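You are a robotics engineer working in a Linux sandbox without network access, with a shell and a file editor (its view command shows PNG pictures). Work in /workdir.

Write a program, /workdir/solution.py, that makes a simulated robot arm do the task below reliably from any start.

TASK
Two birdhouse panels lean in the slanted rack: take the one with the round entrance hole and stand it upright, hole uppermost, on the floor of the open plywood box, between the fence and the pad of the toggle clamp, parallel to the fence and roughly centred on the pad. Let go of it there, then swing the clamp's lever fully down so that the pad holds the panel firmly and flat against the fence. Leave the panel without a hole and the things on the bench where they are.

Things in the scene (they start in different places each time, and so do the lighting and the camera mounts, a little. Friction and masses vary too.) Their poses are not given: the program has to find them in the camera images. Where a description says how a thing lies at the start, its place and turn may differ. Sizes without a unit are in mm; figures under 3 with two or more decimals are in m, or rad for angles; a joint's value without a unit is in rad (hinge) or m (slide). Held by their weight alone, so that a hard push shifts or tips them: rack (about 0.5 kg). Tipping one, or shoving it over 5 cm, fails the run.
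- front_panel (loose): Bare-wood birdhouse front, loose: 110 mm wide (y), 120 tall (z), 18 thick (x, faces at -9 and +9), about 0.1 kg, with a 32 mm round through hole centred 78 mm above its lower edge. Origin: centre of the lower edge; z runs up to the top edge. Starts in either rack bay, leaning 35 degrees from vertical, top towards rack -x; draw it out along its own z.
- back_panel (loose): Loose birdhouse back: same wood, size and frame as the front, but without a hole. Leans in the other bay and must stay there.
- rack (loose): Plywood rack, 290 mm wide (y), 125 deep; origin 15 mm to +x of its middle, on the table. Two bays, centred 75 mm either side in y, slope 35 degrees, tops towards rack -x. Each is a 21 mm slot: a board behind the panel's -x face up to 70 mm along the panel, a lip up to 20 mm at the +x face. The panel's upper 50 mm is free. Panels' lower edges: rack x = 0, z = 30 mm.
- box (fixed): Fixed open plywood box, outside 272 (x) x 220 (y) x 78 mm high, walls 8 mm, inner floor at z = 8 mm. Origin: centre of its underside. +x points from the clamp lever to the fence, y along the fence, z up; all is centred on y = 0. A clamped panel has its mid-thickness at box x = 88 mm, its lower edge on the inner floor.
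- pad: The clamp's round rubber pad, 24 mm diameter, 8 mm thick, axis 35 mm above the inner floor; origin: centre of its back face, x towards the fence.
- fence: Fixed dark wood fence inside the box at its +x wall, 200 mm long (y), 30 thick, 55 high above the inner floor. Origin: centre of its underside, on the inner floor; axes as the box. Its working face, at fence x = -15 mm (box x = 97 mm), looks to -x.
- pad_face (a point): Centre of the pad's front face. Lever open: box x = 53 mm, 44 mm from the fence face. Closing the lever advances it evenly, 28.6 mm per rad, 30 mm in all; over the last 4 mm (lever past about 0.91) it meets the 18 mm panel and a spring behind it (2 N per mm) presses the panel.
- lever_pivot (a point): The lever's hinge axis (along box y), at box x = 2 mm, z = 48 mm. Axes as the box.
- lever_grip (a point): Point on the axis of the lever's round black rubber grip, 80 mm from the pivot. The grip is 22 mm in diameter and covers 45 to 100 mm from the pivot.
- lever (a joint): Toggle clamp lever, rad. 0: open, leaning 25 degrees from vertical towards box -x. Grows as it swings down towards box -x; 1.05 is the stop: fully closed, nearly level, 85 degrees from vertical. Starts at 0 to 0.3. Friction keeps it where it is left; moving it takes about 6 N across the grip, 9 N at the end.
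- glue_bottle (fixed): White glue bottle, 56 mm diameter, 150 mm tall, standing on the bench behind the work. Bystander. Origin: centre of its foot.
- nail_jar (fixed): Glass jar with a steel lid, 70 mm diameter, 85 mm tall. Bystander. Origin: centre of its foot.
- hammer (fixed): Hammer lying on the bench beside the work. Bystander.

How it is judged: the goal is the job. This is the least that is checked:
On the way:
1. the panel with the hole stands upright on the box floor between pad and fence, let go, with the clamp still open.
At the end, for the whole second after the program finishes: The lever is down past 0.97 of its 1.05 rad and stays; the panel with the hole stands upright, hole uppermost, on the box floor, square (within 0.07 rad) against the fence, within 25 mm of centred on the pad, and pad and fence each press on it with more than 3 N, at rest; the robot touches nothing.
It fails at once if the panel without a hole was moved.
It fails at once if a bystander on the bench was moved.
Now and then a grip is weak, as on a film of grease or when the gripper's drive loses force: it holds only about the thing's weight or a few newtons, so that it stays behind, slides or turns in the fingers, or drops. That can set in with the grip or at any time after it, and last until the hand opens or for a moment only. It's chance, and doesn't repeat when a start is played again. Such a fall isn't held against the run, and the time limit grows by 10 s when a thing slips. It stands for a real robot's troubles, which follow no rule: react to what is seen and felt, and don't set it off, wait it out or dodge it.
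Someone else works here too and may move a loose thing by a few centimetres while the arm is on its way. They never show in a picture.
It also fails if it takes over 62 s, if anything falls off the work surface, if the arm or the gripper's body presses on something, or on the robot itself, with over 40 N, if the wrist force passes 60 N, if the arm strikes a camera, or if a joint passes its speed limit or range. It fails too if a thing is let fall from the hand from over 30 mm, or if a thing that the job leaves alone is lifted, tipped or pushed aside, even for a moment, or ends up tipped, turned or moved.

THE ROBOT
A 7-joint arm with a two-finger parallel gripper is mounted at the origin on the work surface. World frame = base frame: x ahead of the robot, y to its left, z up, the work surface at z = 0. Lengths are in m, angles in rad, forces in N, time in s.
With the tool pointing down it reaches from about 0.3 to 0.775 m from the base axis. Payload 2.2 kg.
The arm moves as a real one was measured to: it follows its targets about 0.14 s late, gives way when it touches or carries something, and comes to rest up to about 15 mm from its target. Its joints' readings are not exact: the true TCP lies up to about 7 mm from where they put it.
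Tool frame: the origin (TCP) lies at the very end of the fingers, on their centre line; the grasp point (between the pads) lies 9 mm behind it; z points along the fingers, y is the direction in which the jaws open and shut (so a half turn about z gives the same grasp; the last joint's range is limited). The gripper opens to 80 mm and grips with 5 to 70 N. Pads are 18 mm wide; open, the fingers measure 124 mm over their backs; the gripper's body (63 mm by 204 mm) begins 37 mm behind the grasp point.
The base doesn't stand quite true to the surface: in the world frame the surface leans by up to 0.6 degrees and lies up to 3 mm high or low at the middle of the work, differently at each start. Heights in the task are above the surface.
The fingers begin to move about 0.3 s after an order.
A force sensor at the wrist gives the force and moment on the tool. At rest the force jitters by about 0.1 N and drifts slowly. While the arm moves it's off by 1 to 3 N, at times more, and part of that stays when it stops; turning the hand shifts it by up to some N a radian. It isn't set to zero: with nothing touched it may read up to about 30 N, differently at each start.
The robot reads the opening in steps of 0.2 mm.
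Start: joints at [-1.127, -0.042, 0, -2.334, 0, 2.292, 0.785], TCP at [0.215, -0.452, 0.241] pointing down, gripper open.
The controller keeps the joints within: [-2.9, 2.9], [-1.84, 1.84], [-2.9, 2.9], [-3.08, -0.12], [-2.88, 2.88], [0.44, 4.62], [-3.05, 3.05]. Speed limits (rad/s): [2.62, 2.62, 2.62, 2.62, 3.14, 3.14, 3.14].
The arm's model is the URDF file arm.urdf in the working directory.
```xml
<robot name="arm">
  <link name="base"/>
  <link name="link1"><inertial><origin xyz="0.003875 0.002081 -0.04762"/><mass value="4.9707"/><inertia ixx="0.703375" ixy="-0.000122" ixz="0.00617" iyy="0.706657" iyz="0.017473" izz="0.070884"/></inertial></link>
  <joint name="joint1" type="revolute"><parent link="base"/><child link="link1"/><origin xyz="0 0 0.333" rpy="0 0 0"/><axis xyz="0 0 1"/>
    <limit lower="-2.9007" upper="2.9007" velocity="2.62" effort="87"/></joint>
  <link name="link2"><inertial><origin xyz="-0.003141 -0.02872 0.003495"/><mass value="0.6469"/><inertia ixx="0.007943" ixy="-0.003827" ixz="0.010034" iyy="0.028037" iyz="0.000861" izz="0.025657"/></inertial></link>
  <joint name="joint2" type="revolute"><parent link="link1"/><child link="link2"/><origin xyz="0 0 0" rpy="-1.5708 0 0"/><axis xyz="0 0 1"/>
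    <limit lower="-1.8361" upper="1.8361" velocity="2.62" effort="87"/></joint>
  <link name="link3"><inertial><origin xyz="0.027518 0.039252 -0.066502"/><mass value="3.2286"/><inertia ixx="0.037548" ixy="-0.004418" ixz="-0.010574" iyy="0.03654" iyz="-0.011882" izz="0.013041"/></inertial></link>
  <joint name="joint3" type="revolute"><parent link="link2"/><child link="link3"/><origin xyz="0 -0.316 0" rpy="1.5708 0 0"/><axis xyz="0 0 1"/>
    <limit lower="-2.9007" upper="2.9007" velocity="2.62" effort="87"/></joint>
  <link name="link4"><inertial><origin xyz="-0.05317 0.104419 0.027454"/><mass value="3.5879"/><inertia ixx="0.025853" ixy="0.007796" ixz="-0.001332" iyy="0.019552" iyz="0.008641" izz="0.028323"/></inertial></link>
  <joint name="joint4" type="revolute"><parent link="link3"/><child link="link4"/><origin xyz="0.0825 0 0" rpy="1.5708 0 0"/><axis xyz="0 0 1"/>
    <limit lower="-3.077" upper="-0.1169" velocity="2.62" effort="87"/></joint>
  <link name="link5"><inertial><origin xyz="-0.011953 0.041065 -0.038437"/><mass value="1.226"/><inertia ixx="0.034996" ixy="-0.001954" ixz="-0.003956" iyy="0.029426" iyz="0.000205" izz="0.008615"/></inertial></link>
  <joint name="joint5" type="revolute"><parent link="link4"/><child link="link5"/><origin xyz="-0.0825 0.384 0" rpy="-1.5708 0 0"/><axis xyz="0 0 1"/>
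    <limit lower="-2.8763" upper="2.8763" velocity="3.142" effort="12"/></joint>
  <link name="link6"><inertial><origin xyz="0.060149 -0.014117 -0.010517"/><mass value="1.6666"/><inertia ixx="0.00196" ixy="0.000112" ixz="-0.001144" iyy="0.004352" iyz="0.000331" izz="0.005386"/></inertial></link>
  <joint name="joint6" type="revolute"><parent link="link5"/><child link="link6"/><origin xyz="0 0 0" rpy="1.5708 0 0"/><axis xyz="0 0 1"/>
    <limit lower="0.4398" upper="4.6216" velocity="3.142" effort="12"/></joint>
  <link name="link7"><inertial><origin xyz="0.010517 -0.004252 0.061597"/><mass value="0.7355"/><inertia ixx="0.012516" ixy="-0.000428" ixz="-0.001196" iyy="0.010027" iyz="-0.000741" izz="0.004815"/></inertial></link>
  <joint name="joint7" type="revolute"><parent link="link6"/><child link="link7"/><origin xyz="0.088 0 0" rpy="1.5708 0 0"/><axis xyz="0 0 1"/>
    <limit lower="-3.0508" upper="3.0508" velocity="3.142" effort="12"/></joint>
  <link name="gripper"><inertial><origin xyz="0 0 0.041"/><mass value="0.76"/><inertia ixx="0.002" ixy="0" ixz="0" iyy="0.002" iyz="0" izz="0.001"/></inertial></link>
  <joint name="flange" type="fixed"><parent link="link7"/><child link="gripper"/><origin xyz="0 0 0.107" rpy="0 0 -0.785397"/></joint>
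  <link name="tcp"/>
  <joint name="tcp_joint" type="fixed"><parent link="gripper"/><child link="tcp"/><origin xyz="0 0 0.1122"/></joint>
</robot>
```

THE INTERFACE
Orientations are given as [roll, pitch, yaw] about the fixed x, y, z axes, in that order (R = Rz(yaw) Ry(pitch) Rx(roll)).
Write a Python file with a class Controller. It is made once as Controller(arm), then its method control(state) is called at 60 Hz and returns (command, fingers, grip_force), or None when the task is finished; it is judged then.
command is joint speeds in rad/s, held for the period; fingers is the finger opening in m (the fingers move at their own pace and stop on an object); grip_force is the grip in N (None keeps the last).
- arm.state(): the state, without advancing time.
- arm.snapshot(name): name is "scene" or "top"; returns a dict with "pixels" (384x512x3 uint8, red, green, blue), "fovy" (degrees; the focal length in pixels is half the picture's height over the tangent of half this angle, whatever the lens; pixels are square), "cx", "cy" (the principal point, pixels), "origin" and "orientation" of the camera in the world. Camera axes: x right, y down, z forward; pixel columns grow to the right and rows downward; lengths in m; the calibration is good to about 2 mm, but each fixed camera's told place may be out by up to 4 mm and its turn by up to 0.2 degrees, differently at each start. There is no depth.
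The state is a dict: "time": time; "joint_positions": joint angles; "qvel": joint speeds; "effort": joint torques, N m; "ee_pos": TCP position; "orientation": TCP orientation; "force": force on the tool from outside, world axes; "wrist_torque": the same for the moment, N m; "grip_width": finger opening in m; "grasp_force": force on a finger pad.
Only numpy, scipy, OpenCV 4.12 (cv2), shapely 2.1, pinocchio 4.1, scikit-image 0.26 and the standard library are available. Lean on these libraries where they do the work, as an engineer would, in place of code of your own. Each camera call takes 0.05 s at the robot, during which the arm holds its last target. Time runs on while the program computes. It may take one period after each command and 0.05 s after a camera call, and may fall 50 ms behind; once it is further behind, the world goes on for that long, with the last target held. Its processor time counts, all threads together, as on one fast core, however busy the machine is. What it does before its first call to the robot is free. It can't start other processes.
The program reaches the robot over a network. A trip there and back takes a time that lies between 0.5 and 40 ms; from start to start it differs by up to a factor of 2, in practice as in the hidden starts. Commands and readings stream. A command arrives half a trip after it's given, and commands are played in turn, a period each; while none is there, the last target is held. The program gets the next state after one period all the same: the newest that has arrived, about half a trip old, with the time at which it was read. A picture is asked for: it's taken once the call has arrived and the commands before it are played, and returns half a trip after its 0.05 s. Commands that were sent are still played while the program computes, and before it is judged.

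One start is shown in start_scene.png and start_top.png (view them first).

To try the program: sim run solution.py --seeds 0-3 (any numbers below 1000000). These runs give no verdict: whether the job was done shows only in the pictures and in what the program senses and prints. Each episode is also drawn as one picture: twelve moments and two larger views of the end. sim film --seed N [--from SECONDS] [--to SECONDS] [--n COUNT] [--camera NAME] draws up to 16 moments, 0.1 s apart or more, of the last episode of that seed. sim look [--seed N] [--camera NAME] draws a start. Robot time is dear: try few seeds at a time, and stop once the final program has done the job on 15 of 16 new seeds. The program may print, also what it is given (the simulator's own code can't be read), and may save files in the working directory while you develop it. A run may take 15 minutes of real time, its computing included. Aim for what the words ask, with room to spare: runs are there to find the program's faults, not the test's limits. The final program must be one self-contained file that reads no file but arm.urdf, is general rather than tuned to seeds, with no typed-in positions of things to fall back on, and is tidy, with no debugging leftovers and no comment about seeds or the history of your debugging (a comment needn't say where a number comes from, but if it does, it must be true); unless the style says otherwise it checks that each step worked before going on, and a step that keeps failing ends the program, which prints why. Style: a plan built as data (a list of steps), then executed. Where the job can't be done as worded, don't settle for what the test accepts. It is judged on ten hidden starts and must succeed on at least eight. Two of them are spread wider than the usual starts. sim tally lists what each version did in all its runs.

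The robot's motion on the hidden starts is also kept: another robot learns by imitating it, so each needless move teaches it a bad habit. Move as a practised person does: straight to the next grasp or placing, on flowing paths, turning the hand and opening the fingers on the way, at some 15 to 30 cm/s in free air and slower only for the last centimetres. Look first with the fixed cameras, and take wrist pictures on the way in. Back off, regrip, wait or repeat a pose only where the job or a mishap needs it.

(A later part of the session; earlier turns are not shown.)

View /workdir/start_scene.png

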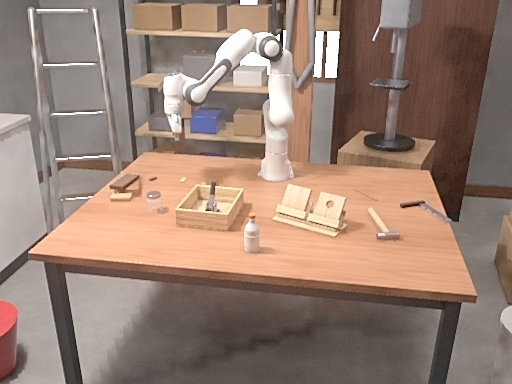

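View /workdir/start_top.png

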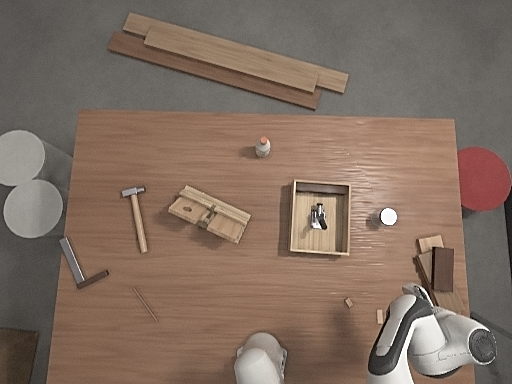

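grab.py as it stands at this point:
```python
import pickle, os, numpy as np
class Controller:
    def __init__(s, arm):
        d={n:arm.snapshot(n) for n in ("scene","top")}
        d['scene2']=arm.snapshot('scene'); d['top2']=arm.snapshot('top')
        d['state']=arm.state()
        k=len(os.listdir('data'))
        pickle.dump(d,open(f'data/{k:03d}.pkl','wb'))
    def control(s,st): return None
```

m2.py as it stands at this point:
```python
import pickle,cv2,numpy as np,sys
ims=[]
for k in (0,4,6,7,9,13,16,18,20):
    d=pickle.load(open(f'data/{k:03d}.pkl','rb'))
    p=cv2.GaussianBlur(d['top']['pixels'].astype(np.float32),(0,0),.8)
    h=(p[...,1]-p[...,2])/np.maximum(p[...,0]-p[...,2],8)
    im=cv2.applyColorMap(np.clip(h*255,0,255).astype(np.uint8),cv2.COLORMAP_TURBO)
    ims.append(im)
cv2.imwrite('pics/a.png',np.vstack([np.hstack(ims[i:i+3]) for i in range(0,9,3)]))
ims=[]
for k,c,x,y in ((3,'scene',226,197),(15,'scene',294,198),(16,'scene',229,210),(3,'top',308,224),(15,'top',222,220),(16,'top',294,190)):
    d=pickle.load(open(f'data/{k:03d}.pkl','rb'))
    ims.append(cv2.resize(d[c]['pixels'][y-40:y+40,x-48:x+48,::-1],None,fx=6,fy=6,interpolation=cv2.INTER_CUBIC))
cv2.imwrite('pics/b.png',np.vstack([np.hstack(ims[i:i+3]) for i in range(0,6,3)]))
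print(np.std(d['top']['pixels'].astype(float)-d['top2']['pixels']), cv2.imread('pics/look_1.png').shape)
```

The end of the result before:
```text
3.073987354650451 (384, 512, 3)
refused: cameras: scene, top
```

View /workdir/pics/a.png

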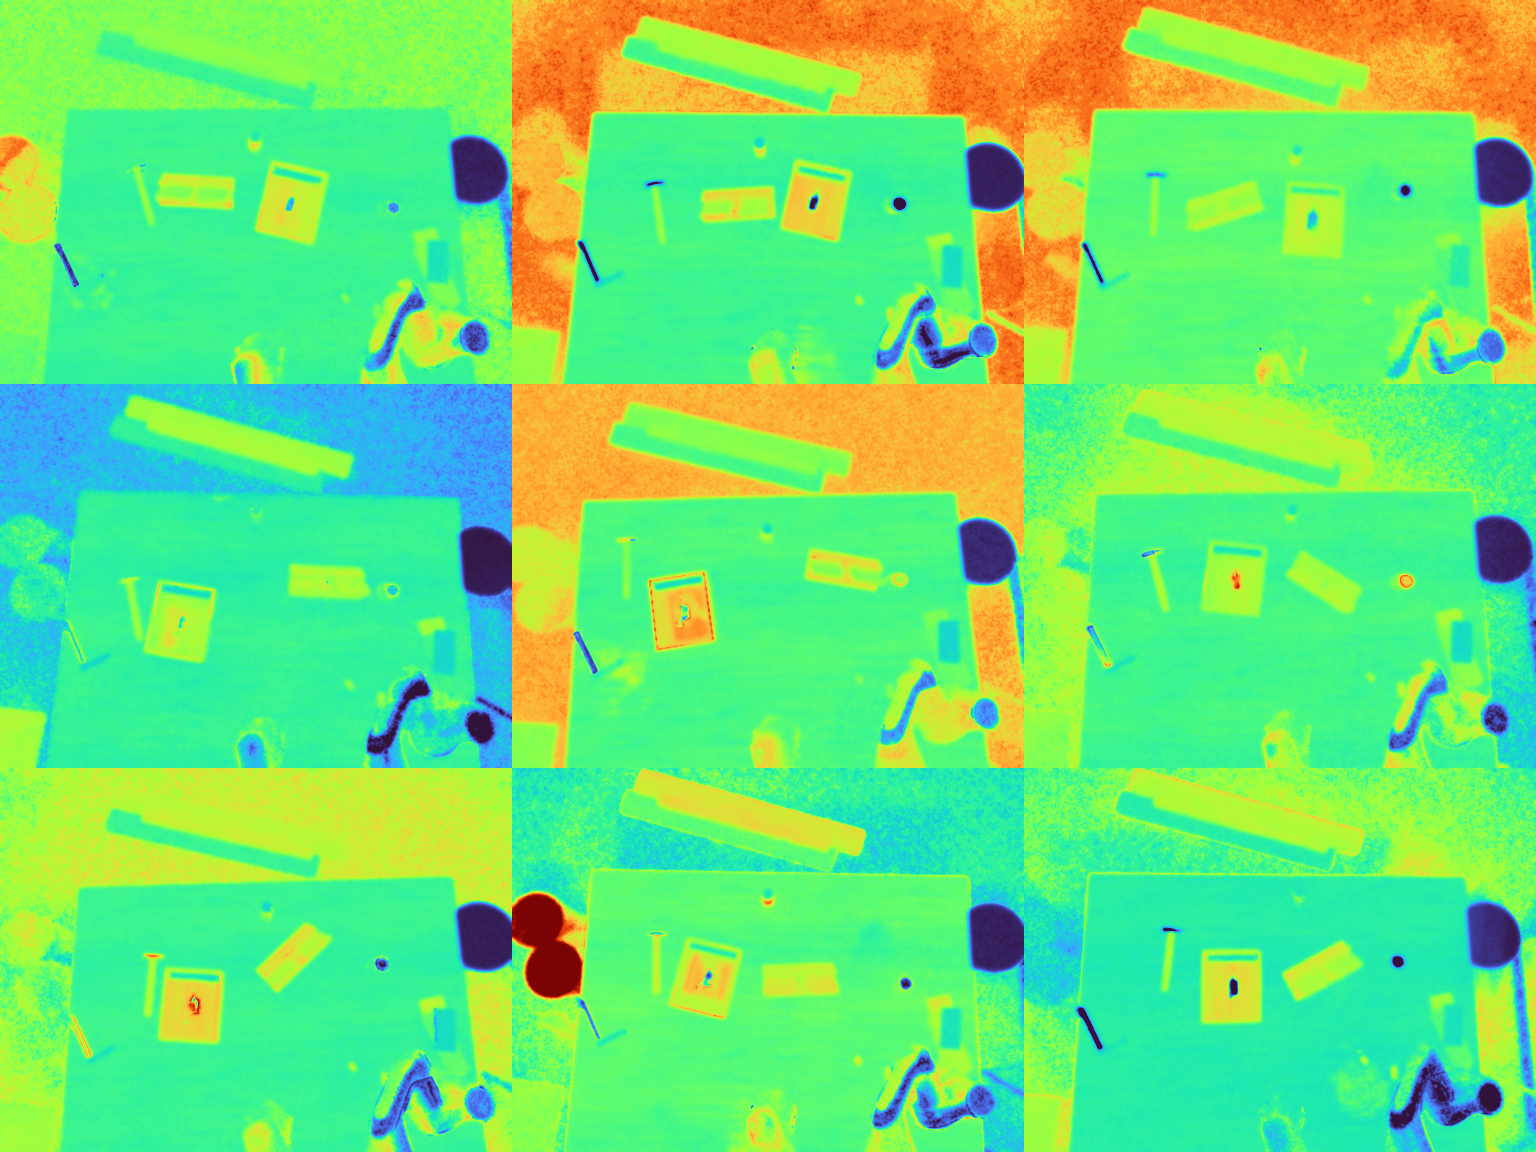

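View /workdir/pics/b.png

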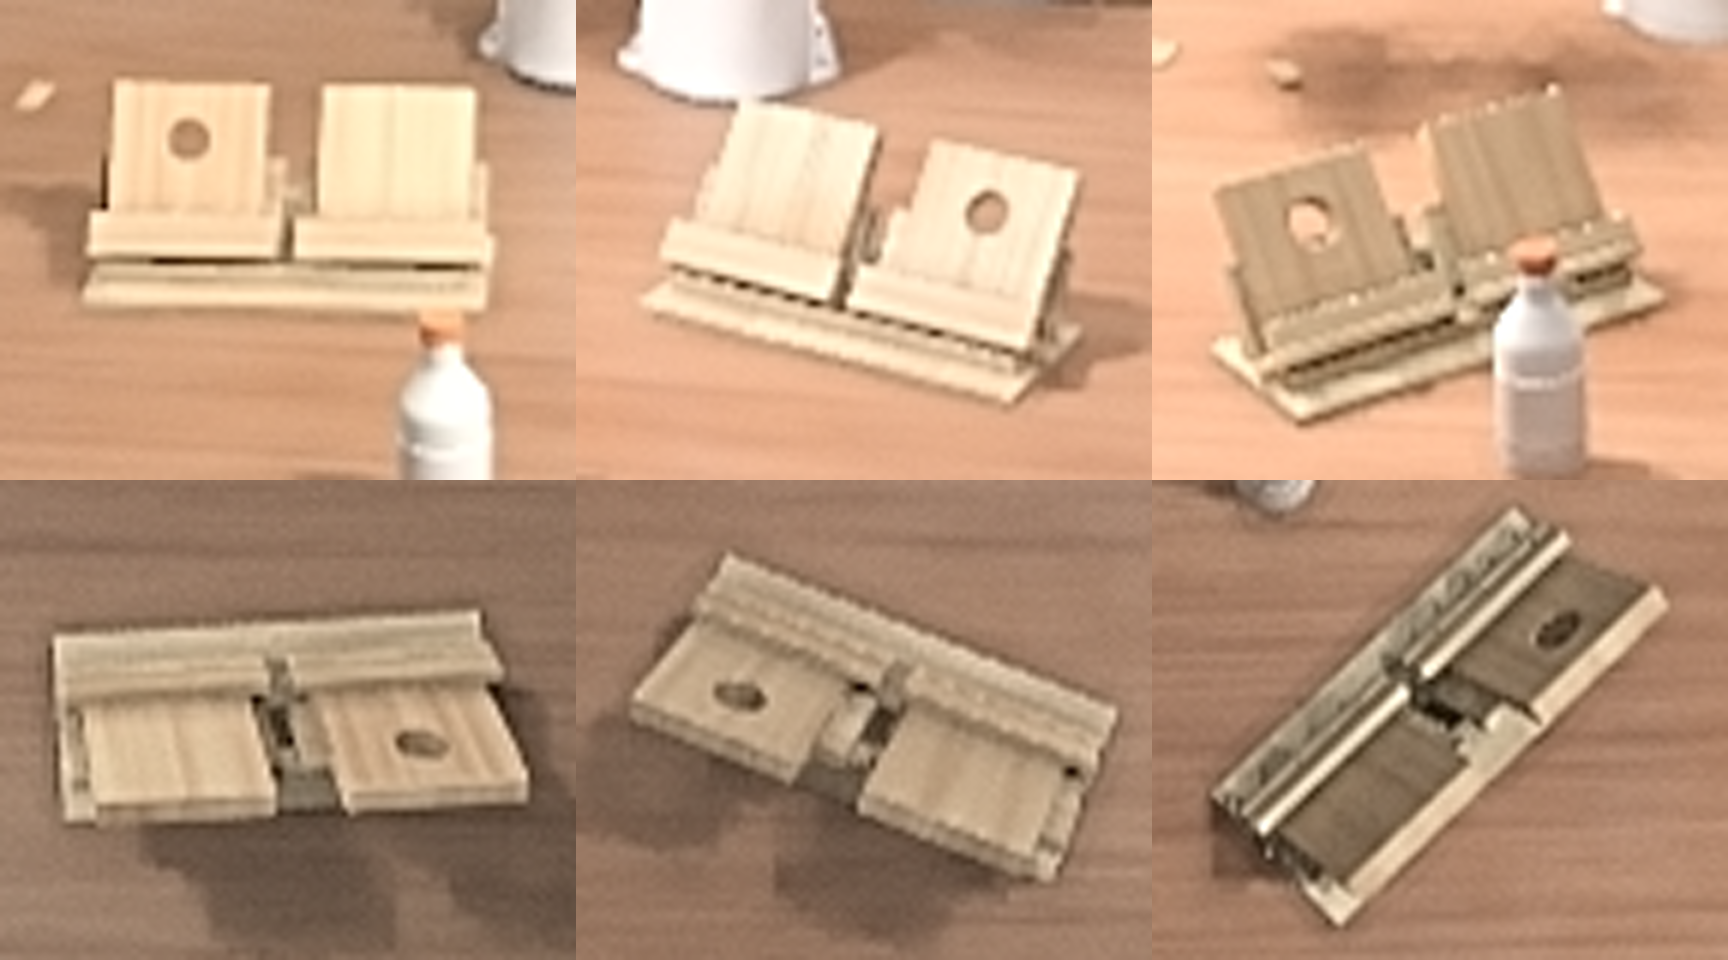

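```bash
cd /workdir; cat > vis.py <<'E'
import cv2
import numpy as np
from scipy.spatial.transform import Rotation

cv2.setNumThreads(1)
MM = 1e-3
LEAN = np.radians(35)
PANEL_W, PANEL_H, PANEL_T = 110 * MM, 120 * MM, 18 * MM
HOLE_Z, HOLE_R = 78 * MM, 16 * MM
BAY_Y = 75 * MM
PIVOT = np.array([2, 0, 48]) * MM
LEVER_OPEN, LEVER_STOP = np.radians(25), 1.05


def frame(xyz=(0, 0, 0), rotvec=(0, 0, 0)):
    pose = np.eye(4)
    pose[:3, :3] = cv2.Rodrigues(np.array(rotvec, float))[0]
    pose[:3, 3] = xyz
    return pose


def apply(pose, points):
    return np.asarray(points) @ pose[:3, :3].T + pose[:3, 3]


def bay(side):
    """A panel's frame in the rack."""
    return frame((0, side * BAY_Y, 30 * MM), (0, -LEAN, 0))


class Picture:
    def __init__(self, shot, shift=(0, 0)):
        self.rgb = shot["pixels"].astype(np.float32)
        self.origin = np.array(shot["origin"])
        self.axes = Rotation.from_euler("xyz", shot["orientation"]).as_matrix()
        self.focal = len(self.rgb) / 2 / np.tan(np.radians(shot["fovy"]) / 2)
        self.centre = np.array([shot["cx"], shot["cy"]]) + shift
        red, green, blue = cv2.split(cv2.GaussianBlur(self.rgb, (0, 0), 0.7))
        self.hue = np.clip((green - blue) / np.maximum(red - blue, 8), 0, 1)
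        self.light = np.log(red + green + blue + 30)
        self.layers = cv2.merge([self.light, 2 * self.hue])

    def project(self, points):
        local = (points - self.origin) @ self.axes
        return self.focal * local[..., :2] / local[..., 2:] + self.centre

    @staticmethod
    def read(image, pixels):
        grid = pixels.reshape(len(pixels), -1, 2).astype(np.float32)
        values = cv2.remap(image, grid, None, cv2.INTER_LINEAR, borderMode=cv2.BORDER_REPLICATE)
        return values.reshape(pixels.shape[:-1] + image.shape[2:])


class Block:
    """A cuboid given by its extents, in mm, in a frame."""

    def __init__(self, x, y, z, pose=np.eye(4)):
        self.low, self.high = np.array([x, y, z], float).T * MM
        self.pose = pose

    def moved(self, pose):
        return Block(*np.c_[self.low, self.high] / MM, pose @ self.pose)

    def pieces(self, length=0.025):
        """The twelve edges, cut into short pieces: (n, 2 ends, 3)."""
        pieces = []
        for axis in range(3):
            count = max(1, round((self.high[axis] - self.low[axis]) / length))
            cuts = np.linspace(self.low[axis], self.high[axis], count + 1)
            if cuts[1] - cuts[0] < 0.015:
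                continue
            for a in (self.low, self.high):
                for b in (self.low, self.high):
                    line = np.empty((count + 1, 3))
                    line[:, axis], line[:, axis - 1], line[:, axis - 2] = cuts, a[axis - 1], b[axis - 2]
                    pieces.append(np.stack([line[:-1], line[1:]], 1))
        return apply(self.pose, np.concatenate(pieces))

    def hides(self, points, eye):
        inverse = np.linalg.inv(self.pose)
        start = apply(inverse, points)
        ray = apply(inverse, eye) - start + 1e-9
        a, b = (self.low + 3e-4 - start) / ray, (self.high - 3e-4 - start) / ray
        return np.maximum(np.minimum(a, b).max(-1), 0) < np.maximum(a, b).min(-1)


class Model:
    def __init__(self, outlines, solids=None):
        self.pieces = np.concatenate([block.pieces() for block in outlines])
        self.solids = outlines if solids is None else solids

    def visible(self, pose, picture, others=()):
        middles = self.pieces.mean(1)
        eye = apply(np.linalg.inv(pose), picture.origin)
        hidden = [block.hides(middles, eye) for block in self.solids]
        hidden += [block.hides(apply(pose, middles), picture.origin) for block in others]
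        return self.pieces[~np.any(hidden, 0)]


PANEL_BLOCK = Block((-9, 9), (-55, 55), (0, 120))
FENCE = Block((97, 127), (-100, 100), (8, 63))
BOX = Model([Block((-136, 136), (-110, 110), (0, 78)), Block((-128, 128), (-102, 102), (8, 78)), FENCE],
            [Block((-136, -128), (-110, 110), (0, 78)), Block((128, 136), (-110, 110), (0, 78)),
             Block((-136, 136), (-110, -102), (0, 78)), Block((-136, 136), (102, 110), (0, 78)),
             Block((-136, 136), (-110, 110), (0, 8)), FENCE])
def rack_blocks(base=8,w=69,lip=8,back=8,bot=8):
    return [Block((-77.5, 47.5), (-145, 145), (0, base))] + [
    block.moved(bay(side)) for side in (-1, 1)
    for block in (Block((-10.5-back, -10.5), (-w, w), (-bot, 70)), Block((10.5, 10.5+lip), (-w, w), (-bot, 20)))]
RACK_BLOCKS=rack_blocks()
RACK = Model(RACK_BLOCKS + [PANEL_BLOCK.moved(bay(side)) for side in (-1, 1)])
PANEL = Model([PANEL_BLOCK])

STEP = 0.25


def edge_profiles(picture, pieces, reach):
    """How strong an edge the picture has along each piece, moved sideways by up to `reach` pixels."""
    ends = picture.project(pieces)
    along = ends[:, 1] - ends[:, 0]
    length = np.linalg.norm(along, axis=1)
    normal = along[:, ::-1] * (1, -1) / (length[:, None] + 1e-9)
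    offsets = np.arange(-reach - 2 * STEP, reach + 2.5 * STEP, STEP)
    spots = ends[:, :1] + along[:, None] * np.linspace(0.125, 0.875, 4)[:, None]
    values = picture.read(picture.layers, spots[:, :, None] + normal[:, None, None] * offsets[:, None]).mean(1)
    slope = np.linalg.norm(values[:, 4:] - values[:, :-4], axis=-1)
    return slope / (slope + 0.12), normal, np.minimum(length, 6)


def fit(model, pose, pictures, spans, others=()):
    """Move `pose` so that the model's edges lie on the pictures' edges.

    `spans` holds the search range for a shift along and a turn about each of the model's axes.
    """
    spans = np.array(spans, float)
    free = np.flatnonzero(spans)
    seen = [model.visible(pose, picture, others) for picture in pictures]
    count = {1: 21, 2: 13, 3: 9}.get(len(free), 5)
    grid = np.stack(np.meshgrid(*[np.linspace(-1, 1, count)] * len(free)), -1).reshape(-1, len(free))
    for scale in (1, 0.35, 0.12, 0.04):
        trials = (grid * spans[free] * scale).astype(np.float32)
        score, total = 0, 1e-9
        for picture, pieces in zip(pictures, seen):
            if not len(pieces): continue
            middles = pieces.mean(1)
            nudges = [np.eye(3)[i] + 0 * middles if i < 3 else np.cross(np.eye(3)[i - 3], middles) for i in free]
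            here = picture.project(apply(pose, middles))
            flow = np.array([picture.project(apply(pose, middles + 1e-4 * n)) - here for n in nudges]) / 1e-4
            reach = np.ceil((np.linalg.norm(flow, axis=2).T @ (spans[free] * scale)).max())
            profiles, normal, weight = edge_profiles(picture, apply(pose, pieces), reach)
            columns = (trials @ (flow * normal).sum(2).astype(np.float32) + np.float32(reach)) / np.float32(STEP)
            rows = np.tile(np.arange(len(pieces), dtype=np.float32), (len(trials), 1))
            score += cv2.remap(profiles, columns, rows, cv2.INTER_LINEAR) @ weight
            total += weight.sum()
        change = np.zeros(6)
        change[free] = trials[np.argmax(score)]
        pose = pose @ frame(change[:3], change[3:])
    return pose, np.max(score) / total


def find_plywood(picture):
    """Rough poses of box and rack: the places where rectangles of their sizes are yellower than around."""
    cell, half = 0.006, 125
    ticks = np.arange(-half, half + 1) * cell
    plane = np.stack(np.meshgrid(ticks, ticks, [0.05], indexing="ij"), -1)[:, :, 0]
    middle = np.array([0.55, 0, 0])
    ...

def plan_view(picture, image, pose, cell, half):
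    ticks = [np.arange(-h, h + 1) * cell for h in half]
    plane = np.stack(np.meshgrid(*ticks, [0.0], indexing="ij"), -1)[:, :, 0]
    return picture.read(image, picture.project(apply(pose, plane))), apply(pose, plane)

def find_plywood(picture):
    cell = 0.006
    view, plane = plan_view(picture, picture.hue, frame((0.5, 0, 0.055)), cell, (115, 115))
    reach = np.linalg.norm(plane[..., :2], axis=-1)
    allowed = ((reach > 0.3) & (reach < 0.85) & (plane[..., 0] > 0.25)).astype(np.float32)
    yellow = np.clip((view - np.median(view[allowed > 0])) / 0.08, 0, 1).astype(np.float32)
    def mean(image, x, y):
        return cv2.blur(image, (2 * round(y / cell / 2) + 1, 2 * round(x / cell / 2) + 1))
    found = []
    for x, y in ((0.272, 0.22), (0.115, 0.29)):
        best = (-np.inf,)
        for yaw in np.arange(-88, 90, 4):
            turn = cv2.getRotationMatrix2D((115, 115), -float(yaw), 1)
            turned = cv2.warpAffine(yellow, turn, yellow.shape)
            inside, grown = mean(turned, x, y), mean(turned, x + 0.06, y + 0.06)
            share = x * y / ((x + 0.06) * (y + 0.06))
            score = inside - (grown - share * inside) / (1 - share)
            _, top, _, spot = cv2.minMaxLoc(score * cv2.warpAffine(allowed, turn, yellow.shape))
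            if top > best[0]:
                column, row = np.rint(cv2.invertAffineTransform(turn) @ (*spot, 1)).astype(int)
                best = top, frame((*plane[row, column, :2], 0), (0, 0, np.radians(yaw)))
        found.append(best)
        local = apply(np.linalg.inv(best[1]), plane)
        yellow[(np.abs(local[..., :2]) < (x / 2 + 0.01, y / 2 + 0.01)).all(-1)] = 0
    return found
E
cat > t1.py <<'E'
from vis import *
import pickle,time,sys
def draw(pic,model,pose,c,s=5,others=()):
    u=pic.project(c).astype(int); x0,y0=u[0]-50,u[1]-45
    im=cv2.resize(pic.rgb[y0:y0+90,x0:x0+100,::-1].astype(np.uint8),None,fx=s,fy=s,interpolation=cv2.INTER_CUBIC)
    for e in pic.project(apply(pose,model.visible(pose,pic,others))):
        a,b=((e-(x0,y0)+.5)*s-.5).round().astype(int); cv2.line(im,tuple(a),tuple(b),(255,0,0),1)
    return im
def xy(p): return np.r_[p[:2,3]*1000,np.degrees(np.arctan2(p[1,0],p[0,0]))].round(1)
if __name__=='__main__':
  ims=[];res=[]
  for k in range(24):
    d=pickle.load(open(f'data/{k:03d}.pkl','rb'))
    t=time.process_time()
    top,sc=Picture(d['top']),Picture(d['scene'])
    (s1,b0),(s2,r0)=find_plywood(top); r0=r0@frame((.018,0,0))
    t1=time.process_time()
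    b,qb=fit(BOX,b0,[top],(.015,.015,0,0,0,.07)); r,qr=fit(RACK,r0,[top],(.015,.015,0,0,0,.07))
    t2=time.process_time()
    bs,qbs=fit(BOX,b,[sc],(0,.012,.012,0,0,.05)); rs,qrs=fit(RACK,r,[sc],(0,.012,.012,0,0,.05))
    print(k,'%.2f %.2f'%(s1,s2),xy(b),(xy(b)-xy(b0)).round(0),xy(r),(xy(r)-xy(r0)).round(0),'%.2f %.2f %.2f %.2f'%(qb,qr,qbs,qrs),(xy(bs)-xy(b)).round(1)[1:],(xy(rs)-xy(r)).round(1)[1:],(bs[2,3]*1e3).round(1),(rs[2,3]*1e3).round(1),'%.2f %.2f'%(t1-t,t2-t1))
    res.append((b,r,bs,rs))
    if k in (3,6,16):
        ims.append(np.hstack([draw(top,BOX,b,b[:3,3]),draw(top,RACK,r,r[:3,3]),draw(sc,BOX,bs,b[:3,3]+(0,0,.04)),draw(sc,RACK,rs,r[:3,3]+(0,0,.04))]))
  cv2.imwrite('pics/a.png',np.vstack(ims)); pickle.dump(res,open('res.pkl','wb'))
E
python3 t1.py
```

View /workdir/pics/a.png

```text
0 0.66 0.79 [ 527.3 -142.9   76. ] [ -3. -11.   0.] [628.8 248.3  -3.6] [3. 4. 0.] 0.49 0.53 0.28 0.43 [-1.9  2.8] [ 3. -1.] -17.3 18.1 0.11 0.01
1 0.62 0.77 [425.3 223.   13. ] [-3.  1.  1.] [ 611.3 -121.8   20.9] [-2. -2.  1.] 0.69 0.55 0.59 0.50 [-3.9 -0.5] [-5.9  0.8] -9.0 -4.0 0.07 0.01
2 0.64 0.79 [ 525.8 -121.6  -11.7] [-4. -2.  0.] [565.1 259.2   5.5] [-1. -0.  2.] 0.65 0.50 0.49 0.60 [2.1 0. ] [4.9 1.1] -7.9 2.0 0.07 0.01
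3 0.64 0.78 [423.  261.1 -87.3] [ -5. -21.   1.] [ 476.4 -160.2    4.7] [-6. -6.  1.] 0.40 0.51 0.29 0.53 [-1.1  4.3] [-1.1  0.4] -15.1 -4.0 0.07 0.01
4 0.63 0.82 [ 571.4 -156.8  -12.4] [-7.  5. -0.] [573.8 153.8   4.6] [2. 2. 1.] 0.65 0.51 0.52 0.46 [-5.8  1.7] [ 0.7 -1.1] 1.0 8.6 0.06 0.01
5 0.65 0.85 [480.7 282.1  -6.4] [-1.  0. -2.] [ 567.9 -192.5  -28.4] [ 4. -4. -0.] 0.66 0.54 0.62 0.48 [-7.   0.8] [-4.4  1.2] -2.0 -2.0 0.07 0.01
6 0.69 0.76 [ 497.6 -119.8   -3.3] [-2.  0.  1.] [566.1 240.6  17.3] [1. 2. 1.] 0.57 0.44 0.52 0.44 [-4.1  0. ] [-1.5  1. ] -6.0 2.0 0.07 0.01
7 0.64 0.83 [416.6 318.8  -7.5] [1. 1. 0.] [ 602.8 -245.1   -1.4] [ 1. -5. -1.] 0.62 0.53 0.43 0.52 [ 4.7 -0.5] [4.3 0. ] 8.3 6.0 0.07 0.01
8 0.63 0.77 [ 506.6 -171.7    8. ] [1. 2. 0.] [484.3 158.  -22.6] [-2. -3.  1.] 0.61 0.47 0.53 0.50 [-1.  1.] [ 1.  -1.5] -10.0 -3.0 0.06 0.01
9 0.66 0.75 [461.3 369.7 -82.1] [ 3. 16. -6.] [ 649.4 -295.   -11.6] [  6. -15.   0.] 0.38 0.56 0.33 0.48 [2.7 2.2] [6.9 0. ] 6.1 2.0 0.06 0.01
10 0.66 0.84 [ 490.7 -254.8   80. ] [-3. -9.  0.] [497.2  98.4 -14.1] [4. 1. 2.] 0.39 0.51 0.27 0.42 [-2.7  3.4] [ 5.9 -0.4] 8.0 0.9 0.06 0.01
11 0.70 0.68 [ 438.4 -159.1  -13.4] [ 4.  3. -1.] [ 4.260e+02  3.397e+02 -1.000e-01] [-2.  4. -0.] 0.65 0.50 0.55 0.48 [-8.8  1. ] [-4.  -0.7] -7.1 1.0 0.06 0.01
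12 0.61 0.76 [426.3 305.3  -9.4] [-2.  5. -1.] [ 463.3 -251.3  -10.3] [-0. -8.  2.] 0.61 0.53 0.49 0.58 [-1.9  0. ] [-4.  -0.7] -13.1 -3.0 0.06 0.01
13 0.69 0.83 [561.  227.8  83. ] [-5. 12. -1.] [ 586.1 -165.7  -33.4] [ 5. -0. -1.] 0.36 0.50 0.27 0.47 [-1.2 -1.9] [ 0.9 -0.4] -4.4 -1.0 0.06 0.01
14 0.64 0.83 [513.3 213.9  10.3] [-5. -2. -2.] [ 530.2 -148.6   -4.4] [ 0. -3. -0.] 0.64 0.55 0.41 0.52 [-1.6 -0.3] [-1.9  0. ] 0.4 -1.0 0.07 0.01
15 0.69 0.77 [ 476.4 -228.3   78. ] [ 0.  6. -2.] [491.7 156.3 -21.4] [-1.  0. -1.] 0.39 0.46 0.30 0.53 [3.  0.6] [-2.1  0.5] -16.1 -3.0 0.07 0.01
16 0.63 0.81 [437.6 285.3  -4.7] [ 4. -3. -1.] [ 639.6 -104.2   42.1] [ 7. -3. -2.] 0.63 0.55 0.56 0.46 [7.9 0.7] [7.3 0.2] -6.0 -3.0 0.06 0.01
17 0.66 0.83 [ 535.  -208.3   86.6] [ -1. -16.  -1.] [465.7 251.6  17.4] [2. 1. 1.] 0.40 0.46 0.28 0.51 [-0.7  3.9] [-6.7  1.4] -5.9 0.0 0.07 0.01
18 0.68 0.84 [498.7 275.9 -12. ] [-1. -6.  0.] [520.1 -90.8   3.6] [ 2. -2. -0.] 0.62 0.51 0.56 0.45 [3.3 0.3] [5. 0.] -8.6 0.0 0.06 0.01
19 0.56 0.52 [ 609.  -159.4  -54.9] [ 7. -3.  1.] [522.7 285.5  77.4] [ 6. 10.  1.] 0.17 0.34 0.20 0.22 [10.2 -1.7] [2.4 1.7] 15.5 -12.4 0.06 0.01
20 0.62 0.76 [481.8 190.5   0.7] [-6. -8.  1.] [ 562.4 -156.8   28.3] [ 4. -3.  0.] 0.66 0.52 0.55 0.49 [ 2.  -0.3] [-0.9  0. ] -9.0 0.0 0.07 0.01
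21 0.63 0.79 [ 454.3 -150.2   78. ] [-10. -12.  -2.] [572.6 221.3 -26.6] [-3.  2.  1.] 0.39 0.45 0.28 0.55 [3.1 0.8] [-5.4 -1.5] -5.7 4.0 0.06 0.01
22 0.62 0.76 [435.7 246.1 -86.5] [-10.  -6.  -2.] [ 594.9 -249.    -9. ] [-1. -6. -1.] 0.40 0.54 0.28 0.50 [-1.1 -0.2] [ 6.9 -0.7] -3.7 5.0 0.06 0.01
23 0.62 0.79 [ 520.5 -157.3   78.8] [ -4. -13.  -5.] [477.3 240.6   6.5] [ 2.  4. -2.] 0.44 0.56 0.29 0.54 [-3.4  0.7] [ 7.  -0.3] -7.9 5.0 0.06 0.01
```

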